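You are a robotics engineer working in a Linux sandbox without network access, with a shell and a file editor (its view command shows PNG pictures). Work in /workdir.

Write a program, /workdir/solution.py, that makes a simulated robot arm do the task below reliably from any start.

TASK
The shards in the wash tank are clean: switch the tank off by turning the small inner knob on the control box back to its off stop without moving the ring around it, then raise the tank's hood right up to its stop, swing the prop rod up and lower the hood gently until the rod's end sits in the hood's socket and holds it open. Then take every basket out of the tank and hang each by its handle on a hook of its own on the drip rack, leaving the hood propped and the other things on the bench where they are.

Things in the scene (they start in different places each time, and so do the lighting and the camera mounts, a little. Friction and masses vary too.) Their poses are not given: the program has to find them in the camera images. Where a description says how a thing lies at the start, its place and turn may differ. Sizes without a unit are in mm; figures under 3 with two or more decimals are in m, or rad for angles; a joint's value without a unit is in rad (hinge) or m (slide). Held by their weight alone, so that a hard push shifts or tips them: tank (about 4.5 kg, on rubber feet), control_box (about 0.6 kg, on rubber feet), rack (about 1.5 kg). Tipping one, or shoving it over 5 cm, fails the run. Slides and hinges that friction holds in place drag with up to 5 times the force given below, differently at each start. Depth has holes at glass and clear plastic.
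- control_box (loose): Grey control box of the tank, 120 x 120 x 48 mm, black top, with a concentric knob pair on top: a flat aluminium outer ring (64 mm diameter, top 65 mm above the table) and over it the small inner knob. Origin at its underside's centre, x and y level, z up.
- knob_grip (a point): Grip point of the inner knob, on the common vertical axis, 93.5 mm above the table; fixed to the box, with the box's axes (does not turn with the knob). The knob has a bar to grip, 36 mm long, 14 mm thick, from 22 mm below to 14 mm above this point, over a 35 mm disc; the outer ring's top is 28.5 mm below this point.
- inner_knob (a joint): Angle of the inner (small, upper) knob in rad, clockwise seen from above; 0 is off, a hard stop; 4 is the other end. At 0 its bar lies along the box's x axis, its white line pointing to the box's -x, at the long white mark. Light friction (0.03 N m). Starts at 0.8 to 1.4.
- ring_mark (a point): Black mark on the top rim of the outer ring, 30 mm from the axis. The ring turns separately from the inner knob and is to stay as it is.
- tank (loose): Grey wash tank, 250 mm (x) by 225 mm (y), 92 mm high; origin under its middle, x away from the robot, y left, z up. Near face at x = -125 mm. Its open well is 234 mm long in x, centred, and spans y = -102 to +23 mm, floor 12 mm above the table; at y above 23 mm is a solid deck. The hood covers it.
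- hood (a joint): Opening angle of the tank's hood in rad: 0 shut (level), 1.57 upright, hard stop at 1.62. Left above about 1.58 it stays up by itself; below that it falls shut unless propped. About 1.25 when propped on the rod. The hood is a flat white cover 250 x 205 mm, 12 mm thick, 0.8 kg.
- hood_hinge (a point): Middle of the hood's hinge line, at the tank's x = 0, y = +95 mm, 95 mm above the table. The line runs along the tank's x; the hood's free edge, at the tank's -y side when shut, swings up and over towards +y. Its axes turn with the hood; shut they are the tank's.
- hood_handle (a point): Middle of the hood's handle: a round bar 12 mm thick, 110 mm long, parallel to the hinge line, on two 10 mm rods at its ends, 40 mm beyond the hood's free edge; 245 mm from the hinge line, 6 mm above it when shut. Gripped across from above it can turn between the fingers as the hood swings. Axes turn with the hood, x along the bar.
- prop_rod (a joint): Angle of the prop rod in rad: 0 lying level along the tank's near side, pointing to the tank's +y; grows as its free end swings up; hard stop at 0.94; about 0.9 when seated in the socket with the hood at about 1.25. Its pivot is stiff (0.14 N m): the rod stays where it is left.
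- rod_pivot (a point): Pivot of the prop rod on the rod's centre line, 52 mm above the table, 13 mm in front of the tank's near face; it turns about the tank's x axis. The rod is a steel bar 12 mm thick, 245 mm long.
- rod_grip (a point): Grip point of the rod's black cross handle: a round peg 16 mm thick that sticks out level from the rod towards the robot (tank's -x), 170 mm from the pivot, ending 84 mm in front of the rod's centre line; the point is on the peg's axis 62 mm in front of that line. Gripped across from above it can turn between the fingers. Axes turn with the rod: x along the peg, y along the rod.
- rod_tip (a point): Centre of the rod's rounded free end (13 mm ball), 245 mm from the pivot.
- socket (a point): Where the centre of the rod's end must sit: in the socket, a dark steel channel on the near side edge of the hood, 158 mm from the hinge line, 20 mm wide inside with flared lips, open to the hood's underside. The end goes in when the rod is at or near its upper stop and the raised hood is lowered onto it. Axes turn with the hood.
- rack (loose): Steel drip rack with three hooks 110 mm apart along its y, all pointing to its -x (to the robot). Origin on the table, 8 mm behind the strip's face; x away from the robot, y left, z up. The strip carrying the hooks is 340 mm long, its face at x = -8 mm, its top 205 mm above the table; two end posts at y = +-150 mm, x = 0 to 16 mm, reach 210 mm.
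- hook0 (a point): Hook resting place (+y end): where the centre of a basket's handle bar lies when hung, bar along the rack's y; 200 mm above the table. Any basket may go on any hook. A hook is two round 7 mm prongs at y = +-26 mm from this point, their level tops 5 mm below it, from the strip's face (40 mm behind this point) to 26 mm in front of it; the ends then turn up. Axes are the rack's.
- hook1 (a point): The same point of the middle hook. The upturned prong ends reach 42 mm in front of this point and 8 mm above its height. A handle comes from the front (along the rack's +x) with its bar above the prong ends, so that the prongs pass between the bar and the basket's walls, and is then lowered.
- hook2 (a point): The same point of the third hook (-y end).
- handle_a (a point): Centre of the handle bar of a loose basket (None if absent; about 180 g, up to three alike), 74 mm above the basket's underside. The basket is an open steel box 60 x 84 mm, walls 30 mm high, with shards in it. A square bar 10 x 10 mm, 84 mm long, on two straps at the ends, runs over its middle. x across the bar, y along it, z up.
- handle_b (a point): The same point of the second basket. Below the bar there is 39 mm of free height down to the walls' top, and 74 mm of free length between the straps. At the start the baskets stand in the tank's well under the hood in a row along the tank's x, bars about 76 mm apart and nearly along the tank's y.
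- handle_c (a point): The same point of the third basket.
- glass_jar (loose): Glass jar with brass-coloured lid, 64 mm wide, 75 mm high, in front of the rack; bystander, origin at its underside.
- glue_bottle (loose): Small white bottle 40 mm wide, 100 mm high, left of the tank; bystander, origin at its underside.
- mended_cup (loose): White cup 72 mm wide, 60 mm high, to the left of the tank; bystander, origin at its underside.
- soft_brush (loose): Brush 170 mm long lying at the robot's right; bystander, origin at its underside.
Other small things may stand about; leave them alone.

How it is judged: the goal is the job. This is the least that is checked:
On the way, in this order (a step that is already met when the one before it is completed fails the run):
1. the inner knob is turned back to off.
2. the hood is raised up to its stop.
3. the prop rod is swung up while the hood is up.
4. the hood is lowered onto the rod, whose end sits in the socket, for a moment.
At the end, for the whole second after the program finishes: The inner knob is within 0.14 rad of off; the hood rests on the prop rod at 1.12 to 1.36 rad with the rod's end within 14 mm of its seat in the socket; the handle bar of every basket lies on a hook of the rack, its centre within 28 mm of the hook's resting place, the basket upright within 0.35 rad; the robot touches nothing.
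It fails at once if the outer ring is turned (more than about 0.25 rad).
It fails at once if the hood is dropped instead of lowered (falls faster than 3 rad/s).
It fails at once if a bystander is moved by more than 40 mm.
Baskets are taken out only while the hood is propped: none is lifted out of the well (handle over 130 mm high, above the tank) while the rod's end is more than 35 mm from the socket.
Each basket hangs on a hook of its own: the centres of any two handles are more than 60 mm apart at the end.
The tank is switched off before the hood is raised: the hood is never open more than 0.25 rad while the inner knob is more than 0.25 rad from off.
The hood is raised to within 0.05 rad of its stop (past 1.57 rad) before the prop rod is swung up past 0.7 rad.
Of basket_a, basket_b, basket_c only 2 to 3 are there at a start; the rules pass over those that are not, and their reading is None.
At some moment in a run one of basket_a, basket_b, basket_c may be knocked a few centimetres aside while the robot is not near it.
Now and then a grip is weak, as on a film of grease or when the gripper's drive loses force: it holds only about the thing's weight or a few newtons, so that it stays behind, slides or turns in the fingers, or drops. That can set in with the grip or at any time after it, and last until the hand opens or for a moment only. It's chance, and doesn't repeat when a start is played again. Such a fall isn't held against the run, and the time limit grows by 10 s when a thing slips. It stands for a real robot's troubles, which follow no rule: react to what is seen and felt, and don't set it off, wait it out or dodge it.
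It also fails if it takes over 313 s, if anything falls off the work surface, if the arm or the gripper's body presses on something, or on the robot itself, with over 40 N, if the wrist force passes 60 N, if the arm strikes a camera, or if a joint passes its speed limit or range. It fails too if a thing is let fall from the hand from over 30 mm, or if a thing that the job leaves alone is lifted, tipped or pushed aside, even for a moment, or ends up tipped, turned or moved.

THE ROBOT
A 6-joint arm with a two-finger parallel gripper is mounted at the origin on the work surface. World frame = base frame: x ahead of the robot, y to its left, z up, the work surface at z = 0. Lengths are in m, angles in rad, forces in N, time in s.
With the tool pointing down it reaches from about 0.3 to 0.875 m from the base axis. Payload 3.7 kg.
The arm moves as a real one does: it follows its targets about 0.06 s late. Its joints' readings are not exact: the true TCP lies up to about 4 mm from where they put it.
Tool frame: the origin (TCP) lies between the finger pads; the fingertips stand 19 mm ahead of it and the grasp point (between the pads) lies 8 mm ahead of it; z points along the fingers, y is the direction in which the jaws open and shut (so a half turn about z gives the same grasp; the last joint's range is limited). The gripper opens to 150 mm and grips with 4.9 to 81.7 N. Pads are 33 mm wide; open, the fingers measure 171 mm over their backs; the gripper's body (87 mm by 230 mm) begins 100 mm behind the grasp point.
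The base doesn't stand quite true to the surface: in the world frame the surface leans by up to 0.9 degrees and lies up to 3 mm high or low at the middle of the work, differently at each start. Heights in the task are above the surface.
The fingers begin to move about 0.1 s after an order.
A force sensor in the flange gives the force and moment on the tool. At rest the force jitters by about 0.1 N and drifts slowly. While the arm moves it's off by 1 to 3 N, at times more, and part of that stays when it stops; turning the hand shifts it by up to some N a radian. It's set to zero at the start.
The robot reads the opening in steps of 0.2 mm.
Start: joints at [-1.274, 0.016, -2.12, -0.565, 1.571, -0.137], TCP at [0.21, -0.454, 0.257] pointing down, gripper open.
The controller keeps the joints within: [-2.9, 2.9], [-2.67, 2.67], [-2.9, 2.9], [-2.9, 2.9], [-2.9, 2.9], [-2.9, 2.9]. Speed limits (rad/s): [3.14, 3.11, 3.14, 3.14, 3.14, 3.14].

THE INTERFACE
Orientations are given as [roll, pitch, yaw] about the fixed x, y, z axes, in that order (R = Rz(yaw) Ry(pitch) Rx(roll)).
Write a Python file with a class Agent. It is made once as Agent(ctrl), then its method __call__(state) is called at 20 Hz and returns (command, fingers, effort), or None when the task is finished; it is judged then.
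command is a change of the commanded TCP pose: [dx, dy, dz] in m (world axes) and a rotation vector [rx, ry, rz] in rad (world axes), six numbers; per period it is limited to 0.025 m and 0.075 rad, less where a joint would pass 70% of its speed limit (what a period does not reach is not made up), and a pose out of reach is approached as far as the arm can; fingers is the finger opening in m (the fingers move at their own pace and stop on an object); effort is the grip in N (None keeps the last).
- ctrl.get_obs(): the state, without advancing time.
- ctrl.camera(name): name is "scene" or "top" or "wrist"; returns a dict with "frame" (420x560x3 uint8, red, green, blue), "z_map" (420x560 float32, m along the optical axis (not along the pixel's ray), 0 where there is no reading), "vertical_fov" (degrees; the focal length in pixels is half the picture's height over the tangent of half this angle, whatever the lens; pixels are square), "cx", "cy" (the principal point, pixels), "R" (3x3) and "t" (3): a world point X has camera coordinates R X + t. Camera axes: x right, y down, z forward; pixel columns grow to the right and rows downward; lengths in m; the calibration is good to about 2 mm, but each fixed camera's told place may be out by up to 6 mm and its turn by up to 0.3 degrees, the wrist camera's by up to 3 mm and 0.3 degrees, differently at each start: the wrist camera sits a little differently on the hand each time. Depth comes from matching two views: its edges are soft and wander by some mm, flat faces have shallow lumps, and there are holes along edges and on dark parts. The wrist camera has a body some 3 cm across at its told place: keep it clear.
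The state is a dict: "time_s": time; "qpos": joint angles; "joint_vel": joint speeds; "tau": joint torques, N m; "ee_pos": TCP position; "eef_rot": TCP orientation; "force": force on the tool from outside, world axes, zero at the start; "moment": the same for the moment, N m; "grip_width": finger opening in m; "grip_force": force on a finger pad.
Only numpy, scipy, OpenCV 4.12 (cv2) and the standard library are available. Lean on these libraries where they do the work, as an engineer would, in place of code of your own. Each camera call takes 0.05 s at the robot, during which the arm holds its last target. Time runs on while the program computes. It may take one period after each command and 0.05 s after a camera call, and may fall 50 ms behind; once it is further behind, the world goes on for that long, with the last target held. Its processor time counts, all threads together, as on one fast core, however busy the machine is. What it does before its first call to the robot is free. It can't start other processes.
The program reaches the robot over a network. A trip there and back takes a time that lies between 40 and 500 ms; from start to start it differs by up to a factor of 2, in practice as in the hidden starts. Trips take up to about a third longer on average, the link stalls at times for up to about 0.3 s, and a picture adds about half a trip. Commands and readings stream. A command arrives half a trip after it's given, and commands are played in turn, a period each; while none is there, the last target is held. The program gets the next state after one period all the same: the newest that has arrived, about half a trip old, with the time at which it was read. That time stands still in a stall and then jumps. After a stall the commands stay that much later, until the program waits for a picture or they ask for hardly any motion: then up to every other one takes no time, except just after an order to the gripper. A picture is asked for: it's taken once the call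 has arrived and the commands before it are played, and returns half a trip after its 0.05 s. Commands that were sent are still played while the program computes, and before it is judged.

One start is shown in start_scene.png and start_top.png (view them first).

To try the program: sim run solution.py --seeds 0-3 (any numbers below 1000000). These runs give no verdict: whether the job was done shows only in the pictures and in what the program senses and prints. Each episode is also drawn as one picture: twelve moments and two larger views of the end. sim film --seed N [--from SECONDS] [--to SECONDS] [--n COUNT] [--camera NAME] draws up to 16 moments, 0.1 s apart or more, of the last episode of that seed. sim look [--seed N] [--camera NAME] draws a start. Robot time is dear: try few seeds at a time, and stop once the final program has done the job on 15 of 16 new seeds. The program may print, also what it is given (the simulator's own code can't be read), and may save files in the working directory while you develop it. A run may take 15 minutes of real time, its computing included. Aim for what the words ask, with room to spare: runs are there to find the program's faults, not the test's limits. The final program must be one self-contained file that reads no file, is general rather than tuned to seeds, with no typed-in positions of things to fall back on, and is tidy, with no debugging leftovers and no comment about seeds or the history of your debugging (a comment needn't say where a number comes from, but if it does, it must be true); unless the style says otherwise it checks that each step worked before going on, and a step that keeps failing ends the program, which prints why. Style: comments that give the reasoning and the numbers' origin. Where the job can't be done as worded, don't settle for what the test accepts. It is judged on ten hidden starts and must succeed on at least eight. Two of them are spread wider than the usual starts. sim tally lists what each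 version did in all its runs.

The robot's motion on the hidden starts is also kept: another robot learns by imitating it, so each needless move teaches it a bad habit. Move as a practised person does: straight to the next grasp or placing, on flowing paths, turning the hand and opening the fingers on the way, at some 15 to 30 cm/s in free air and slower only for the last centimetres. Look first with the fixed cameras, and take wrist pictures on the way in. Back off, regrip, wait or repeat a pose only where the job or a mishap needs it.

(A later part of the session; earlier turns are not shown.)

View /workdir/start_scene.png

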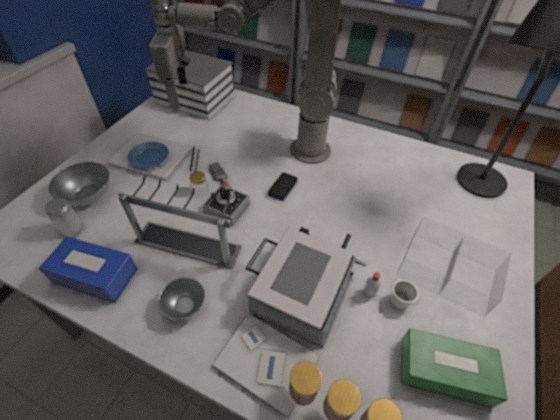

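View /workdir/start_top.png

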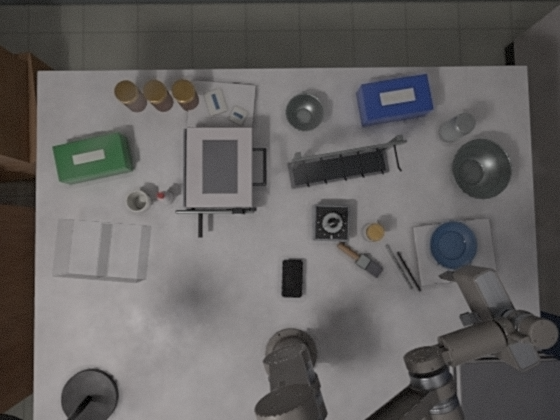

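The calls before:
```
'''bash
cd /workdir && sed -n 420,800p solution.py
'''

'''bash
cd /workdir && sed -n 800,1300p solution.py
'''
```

```text
        rays = self.rays[mask].astype(float)
        return self.camera.origin + rays * ((height - self.camera.origin[2]) / rays[:, 2:])

    def plateau(self, region, height):
        """Height of the level face near `height`, and the points where it drops off."""
        near = region & (np.abs(self.height - height) < 0.012)
        if near.sum() < 300:
            return height, np.zeros((0, 3))
        height = float(np.median(self.height[near]))
        face = filled(region & (np.abs(self.height - height) < 0.005), 2)
        edge = face & grown(~face, 1) & grown(self.valid & (self.height < height - 0.012), 4)
        return height, self.on_plane(edge, height)

    def sees_past(self, points):
        """Share of the points that cannot be solid, because the camera sees beyond them."""
        local = self.camera.local(points)
        pixels = np.round(local[:, :2] / local[:, 2:] * self.focal + self.centre).astype(int)
        col, row = np.clip(pixels, 0, np.array(self.depth.shape[::-1]) - 1).T
        return np.mean(self.depth[row, col] > local[:, 2] + 0.008)


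def bench_plane(view):
    """Coefficients of z = a x + b y + c for the bench, which is most of what lies near z = 0."""
    points = view.points[::4, ::4][view.valid[::4, ::4]].astype(float)
    points = points[np.hypot(points[:, 0], points[:, 1]) < 0.9]
    terms, plane = np.c_[points[:, :2], np.ones(len(points))], np.zeros(3)
    for band in (0.03, 0.012, 0.006, 0.004, 0.003):
        near = np.abs(points[:, 2] - terms @ plane) < band
        plane = np.linalg.lstsq(terms[near], points[near, 2], rcond=None)[0]
    return plane


def levelling(plane, anchor):
    """The transform that takes the plane to z = 0, exactly so under the point `anchor`."""
    axes = Rotation.from_rotvec([-plane[1], plane[0], 0]).as_matrix()
    return Frame((0, 0, -(axes @ anchor)[2]), axes)


def mount_error(view, opening):
    """How far the fingers appear from where they are, in a view given in the tool frame."""
    x, y, z = view.points[view.valid].T
    errors = []
    for side in (-1, 1):
        out = side * y - opening / 2
        pad = (np.abs(out) < 0.006) & (np.abs(x) < 0.011) & (z > -0.035) & (z < 0.005)
        if pad.sum() < 50:
            continue
        face = np.median(out[pad])
        out = out - face
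        flank = (out > 0.003) & (out < 0.008) & (np.abs(x - 0.0165) < 0.006) & (z > -0.075) & (z < -0.01)
        # The pad stands proud of the finger; on average that step shows 45.5 mm behind the TCP.
        step = (out > 0.0008) & (out < 0.002) & (np.abs(x) < 0.01) & (np.abs(z + 0.0455) < 0.008)
        if min(flank.sum(), step.sum()) >= 10:
            errors.append([np.median(x[flank]) - 0.0165, side * face, np.median(z[step]) + 0.0455])
    return np.clip(np.mean(errors, 0), -0.004, 0.004) if errors else np.zeros(3)


class Plan:
    """The bench from above: the greatest height in each cell, -1 where nothing was seen."""
    CORNER, SHAPE = np.array([-0.1, -1.1]), (250, 440)     # takes in all the arm can reach

    def __init__(self, points):
        self.height = np.full(self.SHAPE, -1, np.float32)
        np.maximum.at(self.height, self.cells(points), points[:, 2].astype(np.float32))

    def cells(self, points):
        index = np.round((points[:, :2] - self.CORNER) / CELL).astype(int)
        return tuple(np.clip(index, 0, np.array(self.SHAPE) - 1).T)

    def places(self, rows, cols):
        return np.c_[self.CORNER + np.c_[rows, cols] * CELL, self.height[rows, cols]]


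def match_plan(points, rectangles, yaws, name):
    """The frame in which a plan-view template best fits the points.

    The template is a list of (middle, size, weight) rectangles, later ones painted over earlier.
    """
    plan = Plan(points)
    taken = (plan.height > 0).astype(np.float32)
    half = int(max(np.hypot(*(np.abs(m) + np.divide(s, 2))) for m, s, _ in rectangles) / CELL) + 1
    grid = np.mgrid[-half:half + 1, -half:half + 1, :1].reshape(3, -1).T * CELL

    def match(yaw):
        local = upright((0, 0, 0), yaw).local(grid)[:, :2]
        template = np.zeros(len(grid), np.float32)
        for middle, size, weight in rectangles:
            cover = np.clip(0.5 - (np.abs(local - middle) - np.divide(size, 2)).max(1) / CELL, 0, 1)
            template += cover * (weight - template)
        scores = cv2.matchTemplate(taken, template.reshape(2 * half + 1, -1), cv2.TM_CCORR)
        _, score, _, (col, row) = cv2.minMaxLoc(scores)
        return score / template.clip(0).sum(), yaw, *plan.places(row + half, col + half)[0, :2]

    rough = max(map(match, yaws))[1]
    score, yaw, x, y = max(map(match, rough + (yaws[1] - yaws[0]) * np.linspace(-0.6, 0.6, 7)))
    if score < 0.15:
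        raise StepFailed(f'the top camera does not show the {name}')
    return upright((x, y, 0), yaw)


def survey(points):
    """Rough frames of the box, the tank and the rack, each from its own layer of the points."""
    def layer(low, high):
        return points[(points[:, 2] > low) & (points[:, 2] < high)]

    yaws = np.arange(-1.0, 1.01, 0.1)       # the tank's rod and the rack's hooks face the robot
    hood = match_plan(layer(0.096, 0.118),
                      [((0, 0), HOOD_SIZE + 0.05, -1), ((0, 0), HOOD_SIZE + 0.005, 1)], yaws, 'tank')
    # The box shows as a square with a hole where its knobs rise above the layer.
    box = match_plan(layer(0.039, 0.058),
                     [((0, 0), (0.16, 0.16), -1), ((0, 0), (0.122, 0.122), 1), ((0, 0), (0.05, 0.05), -2)],
                     yaws[2:-2], 'control box')
    # The rack shows as its strip and posts; the thin dark prongs in front show only in part.
    rack = match_plan(layer(0.175, 0.222),
                      [((0.02, 0), (0.07, 0.42), -1), ((-0.05, 0), (0.08, 0.29), 0.03),
                       ((-0.004, 0), (0.012, 0.34), 1),
                       ((0.005, 0.15), (0.022, 0.022), 1), ((0.005, -0.15), (0.022, 0.022), 1)], yaws, 'rack')
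    return box, upright(hood.world(-HOOD_MIDDLE), hood.yaw), rack


def robust_fit(residuals, count):
    """Parameters near zero that minimise the residuals, heeding stray points less at each pass,
    and the share of the points that then fit."""
    x = np.zeros(count)
    for scale in (0.004, 0.001):
        result = least_squares(residuals, x, loss='cauchy', f_scale=scale, xtol=1e-3, ftol=1e-3, max_nfev=15)
        x = result.x
    return x, np.mean(np.abs(result.fun) < 0.003)


def fit_box(view, guess):
    """The box's frame from the outline of its top, or None."""
    top, edge = view.plateau(view.inside(guess, (-0.09, -0.09, 0.03), (0.09, 0.09, 0.07)),
                             guess.origin[2] + BOX_TOP)
    if len(edge) < 80:
        return None
    guess, edge = upright((*guess.origin[:2], top - BOX_TOP), guess.yaw), thinned(edge, 400)

    def residuals(p):       # p[3] takes up how far the depth's soft edge shifts the outline
        return box_distance(guess.moved((p[0], p[1], 0), p[2]).local(edge)[:, :2], 0, BOX_SIDE / 2) - p[3]

    p, share = robust_fit(residuals, 4)
    return guess.moved((p[0], p[1], 0), p[2]) if share > 0.6 else None


def fit_knob(view, guess):
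    """The box's frame and the heading of the knob's bar (up to half turns), or None."""
    box = fit_box(view, guess)
    if not box:
        return None
    bar = view.inside(box, (-0.026, -0.026, KNOB_TOP - 0.006), (0.026, 0.026, KNOB_TOP + 0.006))
    if bar.sum() < 60:
        return None
    _, labels = cv2.connectedComponents(filled(bar, 2).astype(np.uint8))
    bar = view.on_plane(labels == np.bincount(labels[bar]).argmax(), box.origin[2] + KNOB_TOP)[:, :2]
    direction = np.linalg.eigh(np.cov(bar.T))[1][:, 1]
    return box, np.arctan2(direction[1], direction[0])


def fit_tank(view, guess):
    """The tank's frame from the outline of the shut hood and from its handle, or None."""
    top, edge = view.plateau(view.inside(guess, (-0.15, -0.13, 0.08), (0.15, 0.12, 0.13)),
                             guess.origin[2] + HOOD_TOP)
    guess = upright((*guess.origin[:2], top - HOOD_TOP), guess.yaw)
    handle = view.points[view.inside(guess, (-0.08, -0.175, 0.097), (0.08, -0.125, 0.115))]
    if len(edge) < 100 or len(handle) < 60:
        return None
    edge, handle = thinned(edge, 400), thinned(handle, 300)
    bar = np.array([[hood_point(0, x=-0.055), hood_point(0, x=0.055)]])
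    ends = np.array([[hood_point(0, HOOD_SIZE[1], x=x), hood_point(0, x=x)] for x in (-0.055, 0.055)])

    def residuals(p):       # p[3] as in fit_box
        tank = guess.moved((p[0], p[1], 0), p[2])
        return np.r_[box_distance(tank.local(edge)[:, :2], HOOD_MIDDLE[:2], HOOD_SIZE / 2) - p[3],
                     np.minimum(line_distance(tank.local(handle), bar) - HANDLE_THICK / 2,
                                line_distance(tank.local(handle), ends) - 0.005)]

    p, share = robust_fit(residuals, 4)
    return guess.moved((p[0], p[1], 0), p[2]) if share > 0.6 else None


def fit_rack(view, guess):
    """The rack's frame from its prongs and the front and top of its strip, or None."""
    points = view.points[view.solid() & view.inside(guess, (-0.105, -0.19, 0.178), (0.012, 0.19, 0.220))]
    if len(points) < 300:
        return None
    points = thinned(points, 600)

    def residuals(p):
        # The strip is modelled as a deep block, so that its face cannot be taken for its back.
        local = guess.moved(p[:3], p[3]).local(points)
        return np.minimum(line_distance(local, PRONGS) - PRONG_RADIUS,
                          box_distance(local, (0.042, 0, 0.155), (0.05, 0.17, 0.05)))

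    p, share = robust_fit(residuals, 4)
    rack = guess.moved(p[:3], p[3])
    on_prongs = line_distance(rack.local(points), PRONGS) < PRONG_RADIUS + 0.002
    in_front = rack.local(points)[:, 0] < -0.015
    return rack if share > 0.6 and (on_prongs & in_front).sum() > 20 else None


def fit_swung_bar(view, tank, point_at, angles, span, thickness):
    """Find a round bar that lies along the tank's x within `span` and swings along point_at(angle).

    Returns its angle and how far it lies off that arc (in the level frame), or None.
    """
    points = tank.local(view.points[view.solid() & view.inside(tank, (span[0], -0.2, 0.03), (span[1], 0.2, 0.4))])
    arc = point_at(angles)
    gap, nearest = cKDTree(arc[:, 1:]).query(points[:, 1:], distance_upper_bound=0.016)
    seen = np.isfinite(gap)
    if seen.sum() < 60:
        return None
    start = arc[int(np.median(nearest[seen])), 1:]
    points = thinned(points[seen, 1:], 400)
    points = points[np.linalg.norm(points - start, axis=1) < 0.02]
    if len(points) < 30:
        return None
    start = np.median(points, 0) - [0, thickness / 2]       # the camera sees the bar's top
    p, share = robust_fit(lambda p: np.linalg.norm(points - start - p, axis=1) - thickness / 2, 2)
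    i = np.linalg.norm(arc[:, 1:] - start - p, axis=1).argmin()
    return (angles[i], tank.axes @ np.r_[0, start + p - arc[i, 1:]]) if share > 0.6 else None


def fit_handle(view, tank):
    return fit_swung_bar(view, tank, hood_point, np.arange(1.0, 1.7, 0.002), (-0.045, 0.045), HANDLE_THICK)


def fit_peg(view, tank):
    return fit_swung_bar(view, tank, rod_point, np.arange(-0.05, 1.0, 0.003), (-0.215, -0.155), PEG_THICK)


def register_basket(view, points, basket, scales=(0.008, 0.005, 0.003, 0.003, 0.002, 0.002, 0.002)):
    """Refine a basket's frame by point-to-plane ICP against its faces that the camera can see.

    Returns (score, frame): the share of the points explained less the share of the basket that
    the camera sees through.
    """
    facing = ((basket.local(view.camera.origin) - BASKET_SKIN) * BASKET_NORMALS).sum(1) > 0
    skin, normals = BASKET_SKIN[facing], BASKET_NORMALS[facing]
    tree, pivot = cKDTree(skin), BASKET_BOUNDS.mean(0)
    damping = np.diag([1, 1, 1, 0.03 ** 2, 0.03 ** 2, 0.03 ** 2]) * 0.002 * len(points)
    for scale in scales:
        local = basket.local(points)
        gap, i = tree.query(local)
        weight = 1 / (1 + (gap / scale) ** 2)
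        terms = np.c_[normals[i], np.cross(local - pivot, normals[i])] * weight[:, None]
        misfit = ((local - skin[i]) * normals[i]).sum(1) * weight
        step = np.linalg.solve(terms.T @ terms + damping, terms.T @ misfit)
        turn = Rotation.from_rotvec(step[3:]).as_matrix()
        basket = basket @ Frame(pivot + step[:3] - turn @ pivot, turn)
    return np.mean(tree.query(basket.local(points))[0] < 0.0035) - view.sees_past(basket.world(skin)), basket


def fit_basket(view, guess, margin, rack=None):
    """A basket's frame if one lies within about `margin` of the guess, else None.

    The bottom 4 mm are left out with what it stands on, and so are the parts of the `rack`.
    """
    points = view.points[view.solid() & view.inside(guess, BASKET_BOUNDS[0] - [margin, margin, -0.004],
                                                    BASKET_BOUNDS[1] + margin)]
    if len(points) < 400:
        return None
    points = thinned(points, 700)
    if rack:
        local = rack.local(points)
        points = points[(line_distance(local, PRONGS) > 2 * PRONG_RADIUS) & ((local[:, 0] < -0.012) | (local[:, 2] < 0.17))]
        if len(points) < 100:
            return None
    score, basket = register_basket(view, points, guess)
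    return basket if score > 0.45 else None


def search_basket(view, points):
    """The frame of a basket that lies any way up and on which most of the points lie, or None."""
    few, tried = thinned(points, 150), []
    for tilt, count in ((0, 1), (0.55, 3), (1.1, 6), (1.57, 6), (2.1, 6)):
        # The basket looks the same after half a turn, so its tilt's direction spans just that.
        for towards, yaw in product(np.arange(count) * np.pi / count, np.arange(12 if tilt else 6) * np.pi / 6):
            axes = Rotation.from_euler('zyz', [towards, tilt, yaw]).as_matrix()
            facing = BASKET_NORMALS @ axes.T @ (view.camera.origin - few.mean(0))
            middle = np.average(BASKET_SKIN, 0, facing.clip(0))
            tried.append(register_basket(view, few, Frame(few.mean(0) - axes @ middle, axes),
                                         (0.02, 0.015, 0.01, 0.007, 0.005, 0.003)))
    tried = [(score, basket) for score, basket in tried if basket.world(BASKET_OUTLINE)[:, 2].min() > -0.012]
    tried.sort(key=lambda result: -result[0])
    score, basket = max((register_basket(view, thinned(points, 600), basket) for _, basket in tried[:10]),
                        key=lambda result: result[0], default=(0, None))
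    return basket if score > 0.5 else None


def baskets_in_well(view, tank):
    """Frames of the baskets that stand upright in the well, nearest to the robot first."""
    top = WELL_FLOOR + BAR_HEIGHT + BAR_THICK / 2
    margin = (0.015, 0.006)     # keeps out the rim, which is as high as the bars
    tops = view.inside(tank, (*WELL_LOW + margin, top - 0.007), (*WELL_HIGH - margin, top + 0.007))
    count, labels, stats, _ = cv2.connectedComponentsWithStats(grown(tops, 2).astype(np.uint8))
    baskets = []
    for label in 1 + np.flatnonzero(stats[1:, cv2.CC_STAT_AREA] > 400):
        points = view.points[tops & (labels == label)].astype(float)
        direction = np.linalg.eigh(np.cov(points[:, :2].T))[1][:, 1]
        yaw = tank.yaw + wrap(np.arctan2(-direction[0], direction[1]) - tank.yaw, np.pi)
        bar = upright(np.median(points, 0), yaw)
        ends = np.percentile(bar.local(points)[:, 1], [1, 99])
        if ends[1] - ends[0] > 0.6 * BAR_LENGTH:
            baskets.append(fit_basket(view, upright(bar.world((0, ends.mean(), -BAR_THICK / 2)), yaw), 0.006))
    # A tilt below 0.08 rad is the fit's noise.
    baskets = [basket if basket.tilt > 0.08 else upright(basket.origin, basket.yaw) for basket in baskets if basket]
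    return sorted(baskets, key=lambda basket: tank.local(basket.origin)[0])


def heaps(points):
    """Middles of the basket-sized heaps among the points, largest first."""
    plan, found = Plan(points), []
    taken = (plan.height > 0).astype(np.float32)
    while True:
        _, area, _, (col, row) = cv2.minMaxLoc(cv2.boxFilter(taken, -1, (17, 17), normalize=False))
        if area < 40:       # a basket covers 200 cells upright and 90 on its end
            return found
        window = np.s_[max(row - 12, 0):row + 13, max(col - 12, 0):col + 13]
        rows, cols = np.nonzero(taken[window])
        found.append(plan.places(rows + window[0].start, cols + window[1].start).mean(0))
        taken[window] = 0


# ======================================================================== the robot

class Agent:
    """The job is a generator that yields one command per period."""

    def __init__(self, ctrl):
        self.ctrl = ctrl
        self.job = self.do_job()
        self.opening, self.effort = 0.15, 20.0
        self.hood, self.rod = 0.0, 0.0      # angles
        self.hung = set()                   # numbers of the hooks that carry a basket
        self.way_out = []                   # poses that take the fingers clear of what they let go

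    def __call__(self, state):
        self.state = state
        try:
            return next(self.job, None)
        except StepFailed as reason:
            print(f'Stopped: {reason}.')
            return None

    def do_job(self):
        self.look_round()
        yield from self.switch_off()
        yield from self.raise_hood()
        yield from self.prop_hood()
        yield from self.hang_baskets()
        self.say(f'done, {len(self.hung)} baskets hang on the rack')

    def say(self, news):
        print(f"{self.state['time_s']:5.1f} s: {news}")

    # ---- sensing

    def look_round(self):
        """Level the frame, calibrate the wrist camera on the fingers and find the things."""
        pictures = {name: self.ctrl.camera(name) for name in ('top', 'scene', 'wrist')}
        cameras = {name: camera_frame(picture) for name, picture in pictures.items()}
        self.state = self.ctrl.get_obs()
        tool = self.tool_in_base()
        self.told_mount = tool.inverse() @ cameras['wrist']
        error = mount_error(View(pictures['wrist'], self.told_mount), self.state['grip_width'])
        self.mount = Frame(self.told_mount.origin - error, self.told_mount.axes)
        cameras['wrist'] = tool @ self.mount

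        # Each camera's turn is out by up to 0.3 degrees, independently, so their slopes are
        # averaged. Only the wrist camera gives the height as the arm itself reckons it.
        planes = {name: bench_plane(View(pictures[name], cameras[name])) for name in pictures}
        x, y, _ = tool.origin
        self.level = levelling(np.mean(list(planes.values()), 0), (x, y, planes['wrist'] @ (x, y, 1)))
        self.fixed = {name: levelling(planes[name], (0, 0, planes[name][2])) @ cameras[name]
                      for name in ('top', 'scene')}
        self.pose = self.felt_pose()

        self.first_picture = pictures['top']
        view = View(pictures['top'], self.fixed['top'])
        points = view.points[view.valid]
```

```text
        points = view.points[view.valid]
        radius = np.hypot(points[:, 0], points[:, 1])
        self.box, self.tank, self.rack = survey(points[(radius > 0.2) & (radius < 0.95) & (points[:, 0] > 0.15)])

    def tool_in_base(self):
        return Frame(self.state['ee_pos'], Rotation.from_euler('xyz', self.state['eef_rot']).as_matrix())

    def felt_pose(self):
        return hand_pose(self.level @ self.tool_in_base())

    def look(self):
        """A wrist picture without the hand in it."""
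        picture = self.ctrl.camera('wrist')
        self.state = self.ctrl.get_obs()
        self.hand = self.level @ camera_frame(picture) @ self.told_mount.inverse()
        view = View(picture, self.hand @ self.mount)
        view.hide(self.hand, HAND[:1] + fingers(self.state['grip_width']), 0.003)
        # The arm is at rest now, so take up its sag and any motion the controller has dropped.
        felt = self.felt_pose()
        if np.linalg.norm(felt[:3] - self.hand.origin) < 0.002 and np.abs(self.state['joint_vel']).max() < 0.05:
            self.pose = felt
        return view

    def look_for(self, name, fit, *args):
        """The result of fit(view, *args); the depth's holes differ from picture to picture."""
        for _ in range(3):
            found = fit(self.look(), *args)
            if found:
                return found
        raise StepFailed(f'the wrist camera does not show {name}')

    def hook_frame(self, hook, shift=(0, 0, 0)):
        return upright(self.rack.world(HOOKS[hook] + shift), self.rack.yaw)

    def obstacles(self):
        return np.vstack([self.rack.world(RACK_OUTLINE), self.tank.world(tank_outline(self.hood, self.rod)),
                          *[self.hook_frame(hook).world(BASKET_OUTLINE) for hook in self.hung]])

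    def over_well(self, points, margin=0.0):
        local = self.tank.local(points)[..., :2]
        return np.all((local > WELL_LOW - margin) & (local < WELL_HIGH + margin), -1)

    def ground(self):
        """The bench as the first picture showed it, less the hood's handle, the rod and the hooks."""
        view = View(self.first_picture, self.fixed['top'])
        points = view.points[view.solid() & (view.height < 0.16)]
        gone = np.vstack([self.tank.world(tank_outline(0, 0)), self.rack.world(RACK_OUTLINE)])
        points[np.isfinite(cKDTree(gone).query(points, distance_upper_bound=0.025)[0]), 2] = 0
        plan = Plan(points)
        # Narrow gaps are shadows or dark, flat things; wide ones, as behind the arm, may hold anything.
        seen = plan.height > -1
        plan.height = np.select([filled(seen, 1), filled(seen, 5)], [plan.height.clip(0), 0.012], 0.12).astype(np.float32)
        return plan

    def loose_points(self, view, ground, slack):
        """The view's points that lie on nothing that belongs there, given its `slack` sideways."""
        points = view.points[view.solid() & (view.height > 0.008) & (view.height < 0.215)].astype(float)
        floor = cv2.dilate(ground.height, np.ones((5, 5), np.uint8))[ground.cells(points)]
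        local = self.tank.local(points)
        on_tank = box_distance(local[:, :2], (-0.01, 0), (0.135, 0.1125)) < slack
        floor[on_tank] = np.where(local[on_tank, 1] > WELL_HIGH[1] - slack, np.inf, TANK_TOP)     # the hood's side
        floor[self.over_well(points, -slack)] = WELL_FLOOR
        on_tray = box_distance(self.rack.local(points)[:, :2], (-0.02, 0), (0.06, 0.175)) < slack
        floor[on_tray] = np.maximum(floor[on_tray], 0.012)      # the rack's foot, estimated from pictures
        loose = (points[:, 2] > floor + 0.008) & (np.hypot(points[:, 0], points[:, 1]) < 0.9) & (points[:, 0] > 0.1)
        for hook in self.hung:
            loose &= basket_distance(self.hook_frame(hook), points) > 0.02
        points = points[loose]
        return points[cKDTree(self.obstacles()).query(points)[0] > 0.008 + slack]

    # ---- moving

    def command(self, pose):
        turn = Rotation.from_matrix(hand_axes(pose) @ hand_axes(self.pose).T).as_rotvec()
        shift, self.pose = pose[:3] - self.pose[:3], pose
        return np.r_[shift @ self.level.axes, turn @ self.level.axes], self.opening, self.effort

    def hold(self, seconds):
        for _ in range(round(seconds / PERIOD)):
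            yield self.command(self.pose)

    def follow(self, path, speed=CRUISE, landing=None, stop_if=None, give=None, accel=ACCEL):
        """Move along the path, shifted by give(). Returns False if stop_if() cut it short."""
        poses = timed(np.vstack([self.pose, path]), speed, accel, landing)
        self.way_out = []
        for i, pose in enumerate(poses):
            if stop_if and stop_if():
                braking = sample(poses, i - 1 + np.cumsum([0.75, 0.5, 0.25]), np.arange(len(poses)))
                for slower in braking:
                    yield self.command(slower + (give() if give else 0))
                return False
            yield self.command(pose + (give() if give else 0))
        return True

    def close_in(self, approach, grasp):
        yield from self.follow(rounded([self.pose, approach, grasp]), landing=LANDING)

    def route(self, *arrive, load=None, straight_out=0.4):
        """The shortest flowing path that leaves by the way out and ends in the `arrive` poses.

        Where the direct way passes too near the rack or the tank it is bent up or aside.
        `load` is the frame of a carried basket in the tool frame.
        """
        first, last = [self.pose, *self.way_out], list(arrive)
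        run = last[0] - first[-1]
        aside = np.r_[-run[1], run[0], 0, 0, 0, 0] / max(np.hypot(*run[:2]), 1e-6)
        bends = [[]] + [[first[-1] + share * run + side * aside + rise * UP] for share, side, rise in
                        product((0.2, 0.5, 0.8), (0, -0.04, 0.04, -0.08, 0.08, -0.13, 0.13, -0.2, 0.2), (0, 0.03, 0.07))]
        bends += [[first[-1] + rise * UP, last[0] + rise * UP] for rise in (0.05, 0.1, 0.16)]
        ways = [first + bend + last for bend in bends]
        # Climbing counts extra: going round keeps a load low.
        lengths = [path_length(way)[-1] + 0.3 * way[:, 2].max() for way in map(np.array, ways)]
        points = self.obstacles()
        high = points[points[:, 2] > TANK_TOP + 0.02]       # the straight lift clears the tank's rim

        def room(poses):
            gap = clearance(poses, points, HAND + fingers(self.opening))
            return min(gap, clearance(poses, high, BASKET_BULK, load)) if load else gap

        def option(i):
            # The ends are left out: there the hand is meant to be close to something.
            path = rounded(ways[i], straight_out)
            length = path_length(path)
            ends = min(0.05, length[-1] / 2), max(length[-1] - 0.035, length[-1] / 2)
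            return 5 * lengths[i], path, sample(path, np.linspace(*ends, int(length[-1] / 0.02) + 2), length), room

        return best_option(map(option, np.argsort(lengths)), 0.018, 'get to its next place')

    def grip(self, thickness, effort):
        """Close on a thing; returns whether it is between the pads."""
        self.opening, self.effort = 0.0, effort
        for _ in range(round(1.5 / PERIOD)):        # enough for the slowest link and a stall
            yield self.command(self.pose)
            squeezed = self.state['grip_width'] < thickness + 0.002 and self.state['grip_force'] > 0.8 * effort
            if squeezed or self.lost(thickness):
                break
        return self.holds(thickness)

    def holds(self, thickness, within=0.004):
        return abs(self.state['grip_width'] - thickness) < within

    def lost(self, thickness):
        return self.state['grip_width'] < thickness - 0.004

    def release(self, opening, rise=0.06):
        self.opening = opening
        yield from self.hold(0.3)       # the fingers start after 0.1 s and part at 0.18 m/s (measured)
        self.way_out = [self.pose + rise * UP]

    def swing(self, arc, thickness, speed, landing):
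        """Lead a gripped bar along an arc of poses, stopping if it slips out.

        The true arc lies up to some mm from this one, and the arm resists with 4 to 7 N/mm
        (measured), enough to tip the tank. The hinge pulls the hand onto the true arc, so the
        felt offset across the path is fed back into the command. Being a position, it needs
        neither the drifting force sensor nor a quick link; a gain below one keeps it from
        wandering when the bar slides.
        """
        line = arc[:, :3]
        tangents = np.gradient(line, axis=0)
        tangents /= np.linalg.norm(tangents, axis=1, keepdims=True)
        shift = np.zeros(6)

        def give():
            offsets = self.felt_pose()[:3] - line
            i = np.linalg.norm(offsets, axis=1).argmin()
            across = offsets[i] - tangents[i] * (offsets[i] @ tangents[i])
            shift[:3] += 0.5 * (0.9 * np.clip(across, -0.008, 0.008) - shift[:3])
            return shift

        yield from self.follow(arc, speed, landing, lambda: self.lost(thickness), give)

    def swing_on(self, name, fit, point_at, enough, goal, thickness):
        """Look at the bar in the fingers and lead it on to `goal` while it is short of `enough`.

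        A bar rolls along a pad as it turns, so the hand's place does not quite give its angle.
        Returns what `fit` last saw, or None if the bar is not in the fingers.
        """
        for _ in range(TRIES):
            found = fit(self.look(), self.tank)
            if self.lost(thickness):
                return None
            if found and found[0] > enough:
                return found
            if found:
                step = self.tank.axes @ (point_at(min(goal, found[0] + 0.1)) - point_at(found[0]))
                yield from self.follow([self.pose + np.r_[step, 0, 0, 0]], 0.06)
        raise StepFailed(f'{name} is not seen to go all the way up')

    # ---- the knob

    def switch_off(self):
        self.opening = 0.045            # more than the bar's diagonal
        yaw = self.box.yaw - KNOB_START
        # Hovering a little behind the knob keeps the fingers from hiding the box.
        hover = grasp_pose(upright(self.box.origin, yaw).world((-0.02, 0, KNOB_GRIP + 0.085)), yaw, 0, 0, 0.011)
        yield from self.follow(self.route(hover))
        box, heading = self.look_for('the knob', fit_knob, self.box)

        # What the top camera was out by at the box, it is out by for the tank and the rack too.
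        shift = (box.origin - self.box.origin) * [1, 1, 0]
        self.tank, self.rack = self.tank.moved(shift), self.rack.moved(shift)
        self.fixed['top'].origin += shift
        # Of the square's four directions only one gives the knob an angle it can start at.
        heading = yaw + wrap(heading - yaw, np.pi)
        angle = KNOB_START + wrap(box.yaw - heading - KNOB_START, np.pi / 2)
        self.box = upright(box.origin, heading + angle)

        for _ in range(TRIES):
            turn = self.knob_turn(angle)
            yield from self.close_in(turn[0] + 0.045 * UP, turn[0])
            # 14 N across the 33 mm pads turns with up to 0.45 N m, three times the worst drag.
            if (yield from self.grip(KNOB_THICK, 14)) and (yield from self.turn_knob(turn)):
                yield from self.release(0.034, 0.08)
                return
            self.say('the knob did not follow the fingers')
            yield from self.release(0.045)
            self.box, heading = self.look_for('the knob', fit_knob, self.box)
            angle = wrap(self.box.yaw - heading - 1, np.pi) + 1
        raise StepFailed('the knob does not turn to off')

    def turn_knob(self, turn):
        """Turn the gripped knob; returns whether it is then off."""
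        # The knob's drag can turn the light box, above all when the arm's start takes its weight
        # off its feet. Sinking 1.5 mm first presses it down with about 10 N.
        sink = 0.0015 * UP
        yield self.command(turn[0] - sink)
        yield from self.hold(0.1)
        yield from self.follow(turn - sink, 0.2, (0.015, 0.07), accel=ACCEL / 2)
        for _ in range(TRIES):
            self.box = self.look_for('the control box', fit_box, self.box)
            # Fingers that are within 1 mm of the bar's thickness lie along it to 0.03 rad.
            if not self.holds(KNOB_THICK, 0.001):
                return False
            angle = wrap(self.box.yaw - self.pose[3], np.pi)
            if angle < 0.025:
                self.say(f'the knob is at {angle:.2f} rad')
                return True
            turns = np.linspace(0, angle + 0.02, 6)
            arm = self.pose[:3] - self.box.origin
            yield from self.follow([np.r_[upright(self.box.origin, t).world(arm), self.pose[3] + t, self.pose[4:]]
                                    for t in turns], 0.1)
        return False

    def knob_turn(self, angle):
        """Poses that turn the knob from `angle` onto its stop.

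        The hand's body rides at the height of the rack's prongs, so when the rack is near the
        hand grips higher or leans away. The last 0.02 rad allow for the error in the box's yaw.
        """
        yaws = self.box.yaw + np.linspace(-angle, 0.02, 12)
        rack = self.rack.world(RACK_OUTLINE)

        def option(cost, rise, pitch, roll):
            turn = grasp_pose(self.box.world((0, 0, KNOB_GRIP + rise)), yaws, pitch, roll, 0.011)
            return (cost, turn, np.vstack([turn, turn[[0, -1]] + 0.04 * UP]),
                    lambda poses: clearance(poses, rack, HAND + fingers(self.opening)))

        # Pitch leaves the pads flat on the bar; roll does not, so it costs more.
        leans = product((0, 0.006, 0.011), (0, -0.15, 0.15, -0.3, 0.3, -0.45, 0.45), (0, -0.07, 0.07))
        priced = sorted((np.abs(lean) @ (10, 1, 5), *lean) for lean in leans)
        return best_option((option(*entry) for entry in priced), 0.014, 'turn the knob')

    # ---- the hood and its rod

    def hood_arc(self, start, end, offset=0.0, lean=0.0):
        """Poses with the handle deep between the pads, where it can roll some mm either way.

        Low down the hand leans over the hood by `lean`, to lift its body's end past the rack.
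        """
        angles = np.linspace(start, end, 100)
        return grasp_pose(self.tank.world(hood_point(angles)) + offset, self.tank.yaw, 0,
                          -lean * np.clip(1.2 - angles, 0, 1), FINGERTIP)

    def raise_hood(self):
        rack = self.rack.world(RACK_OUTLINE)
        lean = best_option(((lean, lean, self.hood_arc(0, HOOD_STOP, lean=lean)[::5],
                             lambda poses: clearance(poses, rack, HAND)) for lean in (0.26, 0.42, 0.58)),
                           0.02, "grip the hood's handle")
        for _ in range(TRIES):
            self.opening = 0.034        # puts one finger in the middle of the 34 mm behind the bar
            hover = backed_off(self.hood_arc(0, 0, lean=lean)[0], 0.085)
            hover[:3] -= 0.03 * self.tank.axes[:, 0]
            yield from self.follow(self.route(hover))
            self.tank = self.look_for('the shut hood', fit_tank, self.tank)
            arc = self.hood_arc(0, HOOD_STOP, lean=lean)
            yield from self.close_in(backed_off(arc[0], 0.05), arc[0])
            if not (yield from self.grip(HANDLE_THICK, 15)):
                yield from self.release(0.034)
            elif (yield from self.lift_hood(arc)):
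                return
            self.say('the hood slipped from the fingers')
        raise StepFailed('the hood keeps slipping from the fingers')

    def lift_hood(self, arc):
        """Lead the gripped hood to its stop and let go; returns False if it fell on the way."""
        yield from self.swing(arc, HANDLE_THICK, 0.17, (0.012, 0.04))
        found = yield from self.swing_on('the hood', fit_handle, hood_point, HOOD_STOP - 0.015, HOOD_STOP, HANDLE_THICK)
        if not found:       # lost right at the top, it stays up by itself
            self.opening = 0.034
            yield from self.hold(0.5)
            found = fit_handle(self.look(), self.tank)
            if not found or found[0] < 1.59:
                return False
        yield from self.release(0.034, 0.055)
        self.hood, self.handle_offset = found
        self.say(f'the hood is up at {self.hood:.3f} rad')
        return True

    def prop_hood(self):
        for _ in range(TRIES):
            yield from self.raise_rod()
            if (yield from self.lower_hood()):
                return
        raise StepFailed("the rod's end does not find the socket")

    def peg_arc(self, start, end, offset, lean):
        angles = np.linspace(start, end, 60)
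        return grasp_pose(self.tank.world(rod_point(angles, front=0.064)) + offset, self.tank.yaw, *lean, FINGERTIP)

    def raise_rod(self):
        # The hand leans away from the raised hood, which its camera would otherwise strike.
        points = self.tank.world(tank_outline(self.hood, 0))
        leans = ((-0.1, 0.26), (-0.04, 0.26), (-0.1, 0.4), (0.0, 0.26), (0.0, 0.4))
        lean = best_option(((0.1 * i, lean, self.peg_arc(0, ROD_STOP, 0, lean)[::6],
                             lambda poses: clearance(poses, points, HAND)) for i, lean in enumerate(leans)),
                           0.014, "grip the rod's peg")
        self.opening = 0.04
        hover = backed_off(self.peg_arc(self.rod, self.rod, 0, lean)[0], 0.08)
        # Out over the hood's near edge, and only then down.
        self.way_out.append(np.r_[hover[:2], self.way_out[0][2], hover[3:]])
        yield from self.follow(self.route(hover, straight_out=0.5))
        for attempt in range(TRIES):
            self.rod, offset = self.look_for("the rod's peg", fit_peg, self.tank)
            # Rolling along a pad (radius times angle, 7 mm) the peg ends up to 0.045 rad ahead of
            # the hand. Aiming that much short keeps it from being forced on its stop.
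            arc = self.peg_arc(self.rod, max(ROD_STOP - 0.05, self.rod + 0.01), offset, lean)
            yield from self.close_in(backed_off(arc[0], 0.045), arc[0])
            found = None
            if (yield from self.grip(PEG_THICK, 12 + 3 * attempt)):
                yield from self.swing(arc, PEG_THICK, 0.17, (0.010, 0.05))
                found = yield from self.swing_on('the rod', fit_peg, rod_point, ROD_SEATED, ROD_STOP - 0.01, PEG_THICK)
            yield from self.release(0.04)
            if found:
                self.rod = found[0]
                self.say(f'the rod is up at {self.rod:.3f} rad')
                return
            self.say('the rod slipped from the fingers')
        raise StepFailed('the rod keeps slipping from the fingers')

    def lower_hood(self):
        """Lower the hood onto the rod. If the rod does not hold it, raise it again and return False."""
        self.opening = 0.034
        arc = self.hood_arc(self.hood, HOOD_PROPPED, self.handle_offset)
        self.way_out = [self.pose + (arc[0, 2] + 0.04 - self.pose[2]) * UP]
        yield from self.follow(self.route(arc[0] + 0.06 * UP, arc[0]), landing=LANDING)
        for _ in range(TRIES):
            if (yield from self.grip(HANDLE_THICK, 12)):
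                break
            yield from self.release(0.034)
            angle, offset = self.look_for("the hood's handle", fit_handle, self.tank)
            arc = self.hood_arc(angle, HOOD_PROPPED, offset)
            yield from self.close_in(arc[0] + 0.04 * UP, arc[0])
        else:
            raise StepFailed("the fingers keep missing the hood's handle")
        # The socket's lips meet the rod's end some 25 mm of handle travel before it is seated.
        yield from self.swing(arc, HANDLE_THICK, 0.12, (0.032, 0.04))
        yield from self.release(0.034)
        # An unpropped hood would follow the opening finger, 11 mm or 0.045 rad further down.
        angle, offset = self.look_for("the hood's handle", fit_handle, self.tank)
        self.say(f'the hood rests at {angle:.3f} rad')
        if -0.03 < angle - HOOD_PROPPED < 0.02:
            self.hood, self.rod = angle, ROD_SEATED
            return True
        yield from self.grip(HANDLE_THICK, 15)
        if not (yield from self.lift_hood(self.hood_arc(HOOD_PROPPED, HOOD_STOP, offset))):
            raise StepFailed('the hood slipped after it had missed the rod')
        return False

    # ---- the baskets

    def hang_baskets(self):
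        """Work through the places where a basket is thought to be, adding one after each mishap."""
        places = [self.tank.world((*(WELL_LOW + WELL_HIGH) / 2, 0))]
        count, mishaps, troubled = 0, 0, False
        while places:
            if mishaps > 2 * TRIES:
                raise StepFailed('a basket keeps escaping')
            place = places.pop(0)
            view = yield from self.look_at(place)
            standing = baskets_in_well(view, self.tank) if self.over_well(place, 0.03) else []
            # A basket that has come down askew goes first, as it may lie on the others.
            basket = self.find_stray(view, place, standing) if troubled or not standing else None
            if standing:
                count = max(count, len(self.hung) + len(standing))
                basket = basket or standing.pop(0)
                places = [p for p in places if not self.over_well(p)] + [b.origin for b in standing]
            left_at = (yield from self.take_to_rack(basket, view)) if basket else None
            if left_at is not None:
                places.insert(0, left_at)
            troubled = not basket or left_at is not None
            mishaps += troubled
            if not basket or not places or len(self.hung) == len(HOOKS):
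                if self.way_out:
                    yield from self.follow(self.way_out)
                places = self.leftovers(count) + places
                if len(self.hung) == len(HOOKS):
                    return
        if len(self.hung) < max(count, 1):
            raise StepFailed('a basket is missing and no camera shows it')

    def leftovers(self, count):
        """Check the hooks with the fixed cameras; returns the places of baskets still to hang."""
        top, scene = views = [View(self.ctrl.camera(name), camera) for name, camera in self.fixed.items()]
        for view in views:
            view.hide(hand_frame(self.pose), HAND + fingers(self.opening), 0.012)
        body = (-0.045, -0.04, -0.08), (0.03, 0.04, -0.035)     # where a hung basket's box is
        self.hung = {hook for hook in self.hung
                     if any((view.solid() & view.inside(self.hook_frame(hook), *body)).sum() > 25 for view in views)}
        ground = self.ground()
        places = heaps(self.loose_points(top, ground, 0.01))
        if len(self.hung) >= count:
            return [place for place in places if self.over_well(place)]
        places += heaps(self.loose_points(scene, ground, 0.02)) if all(map(self.over_well, places)) else []
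        return sorted(places, key=lambda place: np.linalg.norm(place[:2] - self.pose[:2]))

    def look_at(self, place):
        """Go to hover over a place with the fingers across the well's bars; returns the view."""
        self.opening = 0.032            # the fingers' backs stay within a basket's own width
        if self.over_well(place, 0.03):
            x = np.clip(self.tank.local(place)[0], -0.08, 0.08)
            hover = grasp_pose(self.tank.world((x, -0.05, 0.185)), self.tank.yaw - np.pi / 2, BASKET_LEAN, 0, 0.016)
        else:
            points = self.obstacles()
            hovers = (np.r_[upright((*place[:2], height), self.pose[3]).world((ahead, 0, 0)), self.pose[3], pitch, 0]
                      for height in (0.25, 0.29) for pitch, ahead in ((0.1, -0.03), (BASKET_LEAN, 0.02), (0.45, 0.07)))
            hover = best_option(((0.1 * i, pose, pose[None], lambda poses: clearance(poses, points, HAND + fingers(0.032)))
                                 for i, pose in enumerate(hovers)), 0.025, 'look for a basket')
        yield from self.follow(self.route(hover))
        return self.look()

    def find_stray(self, view, place, standing):
        """The frame of the basket nearest to `place` that is not one of those standing in the well."""
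        points = self.loose_points(view, self.ground(), 0.005)
        for basket in standing:
            points = points[basket_distance(basket, points) > 0.005]
        for middle in sorted(heaps(points), key=lambda middle: np.linalg.norm((middle - place)[:2]))[:2]:
            basket = search_basket(view, points[np.linalg.norm((points - middle)[:, :2], axis=1) < 0.07])
            if basket:
                self.say(f'found a basket at {basket.origin.round(3)}, tilted by {basket.tilt:.2f} rad')
                return basket
        return None

    def surroundings(self, basket, view):
        """The view's points round a basket."""
        view.hide(self.hand, fingers(self.opening), 0.012)
        near = view.points[view.solid() & view.inside(upright(basket.origin, 0), [-0.18] * 3, [0.18] * 3)]
        near = thinned(near, 5000)
        return near[basket_distance(basket, near) > 0.005]

    def choose_grip(self, basket, near, on_hook):
        """How to take a basket: (its frame, the tool frame within that, the thickness gripped).

        A grip across the bar with the hand within 0.45 rad of the basket's upright can hang it.
        A basket that has fallen over is taken at a steeper angle or by its walls, to stand it up;
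        in a tight place the fingers take just its nearest edge.
        """
        steep = np.arange(0.15, 3, 0.15)
        # (jaws' yaw in the basket, thickness, how far towards the hand, height, pitches, cost)
        holds = [(-np.pi / 2, BAR_THICK, 0, -PRONG_BELOW, (0, 0.18, BASKET_LEAN, 0.45), 0)]
        if not on_hook:
            holds += [(-np.pi / 2, BAR_THICK, 0, -0.003, steep[3:12], 2),
                      (-np.pi / 2, BAR_THICK, 0.03, -0.003, steep[3:], 2.4),
                      (-np.pi / 2, BASKET_WIDTH, 0.032, -0.056, steep, 2.4),
                      (0, BAR_LENGTH, 0, -0.047, steep, 2),
                      (0, BAR_LENGTH, 0.022, -0.056, steep, 2.4)]
        options = []
        for half_turn, side, (yaw, thickness, towards, height, pitches, cost) in product((0, np.pi), (1, -1), holds):
            frame = basket @ upright((0, 0, 0), half_turn)
            point = upright((0, 0, height), yaw).world((side * towards, 0, 0))
            for pitch in pitches:
                grip = hand_frame(grasp_pose(point, yaw, side * pitch, 0, 0.008))
                lean = np.pi - (frame @ grip).tilt
                if lean < MOST_LEAN:
                    pose = hand_pose(frame @ grip)
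                    awkward = abs(pitch - 0.8) if cost else abs(side * pitch - BASKET_LEAN)
                    awkward += (pitch > MOST_LEAN + MOST_TILT) + 2 * max(lean - 0.5, 0) + 0.3 * abs(pose[3] - self.pose[3])
                    options.append((cost + awkward, (frame, grip, thickness), pose))
        points = self.obstacles()

        def option(entry):
            cost, choice, pose = entry
            ways = [pose + 0.05 * UP, pose + 0.1 * UP] if self.over_well(basket.origin) else [backed_off(pose, 0.08)]
            # The fingers need only 4 mm of room, a quarter of what the body is given.
            return (cost, choice, np.array([pose, backed_off(pose, 0.04), *ways]),
                    lambda poses: min(clearance(poses, points, HAND), clearance(poses[:2], near, HAND),
                                      4 * clearance(poses[:2], near, fingers(choice[2] + 0.022))))

        return best_option(map(option, sorted(options, key=lambda entry: entry[0])), 0.016, 'grip a basket')

    def draw_out(self, grip, near):
```

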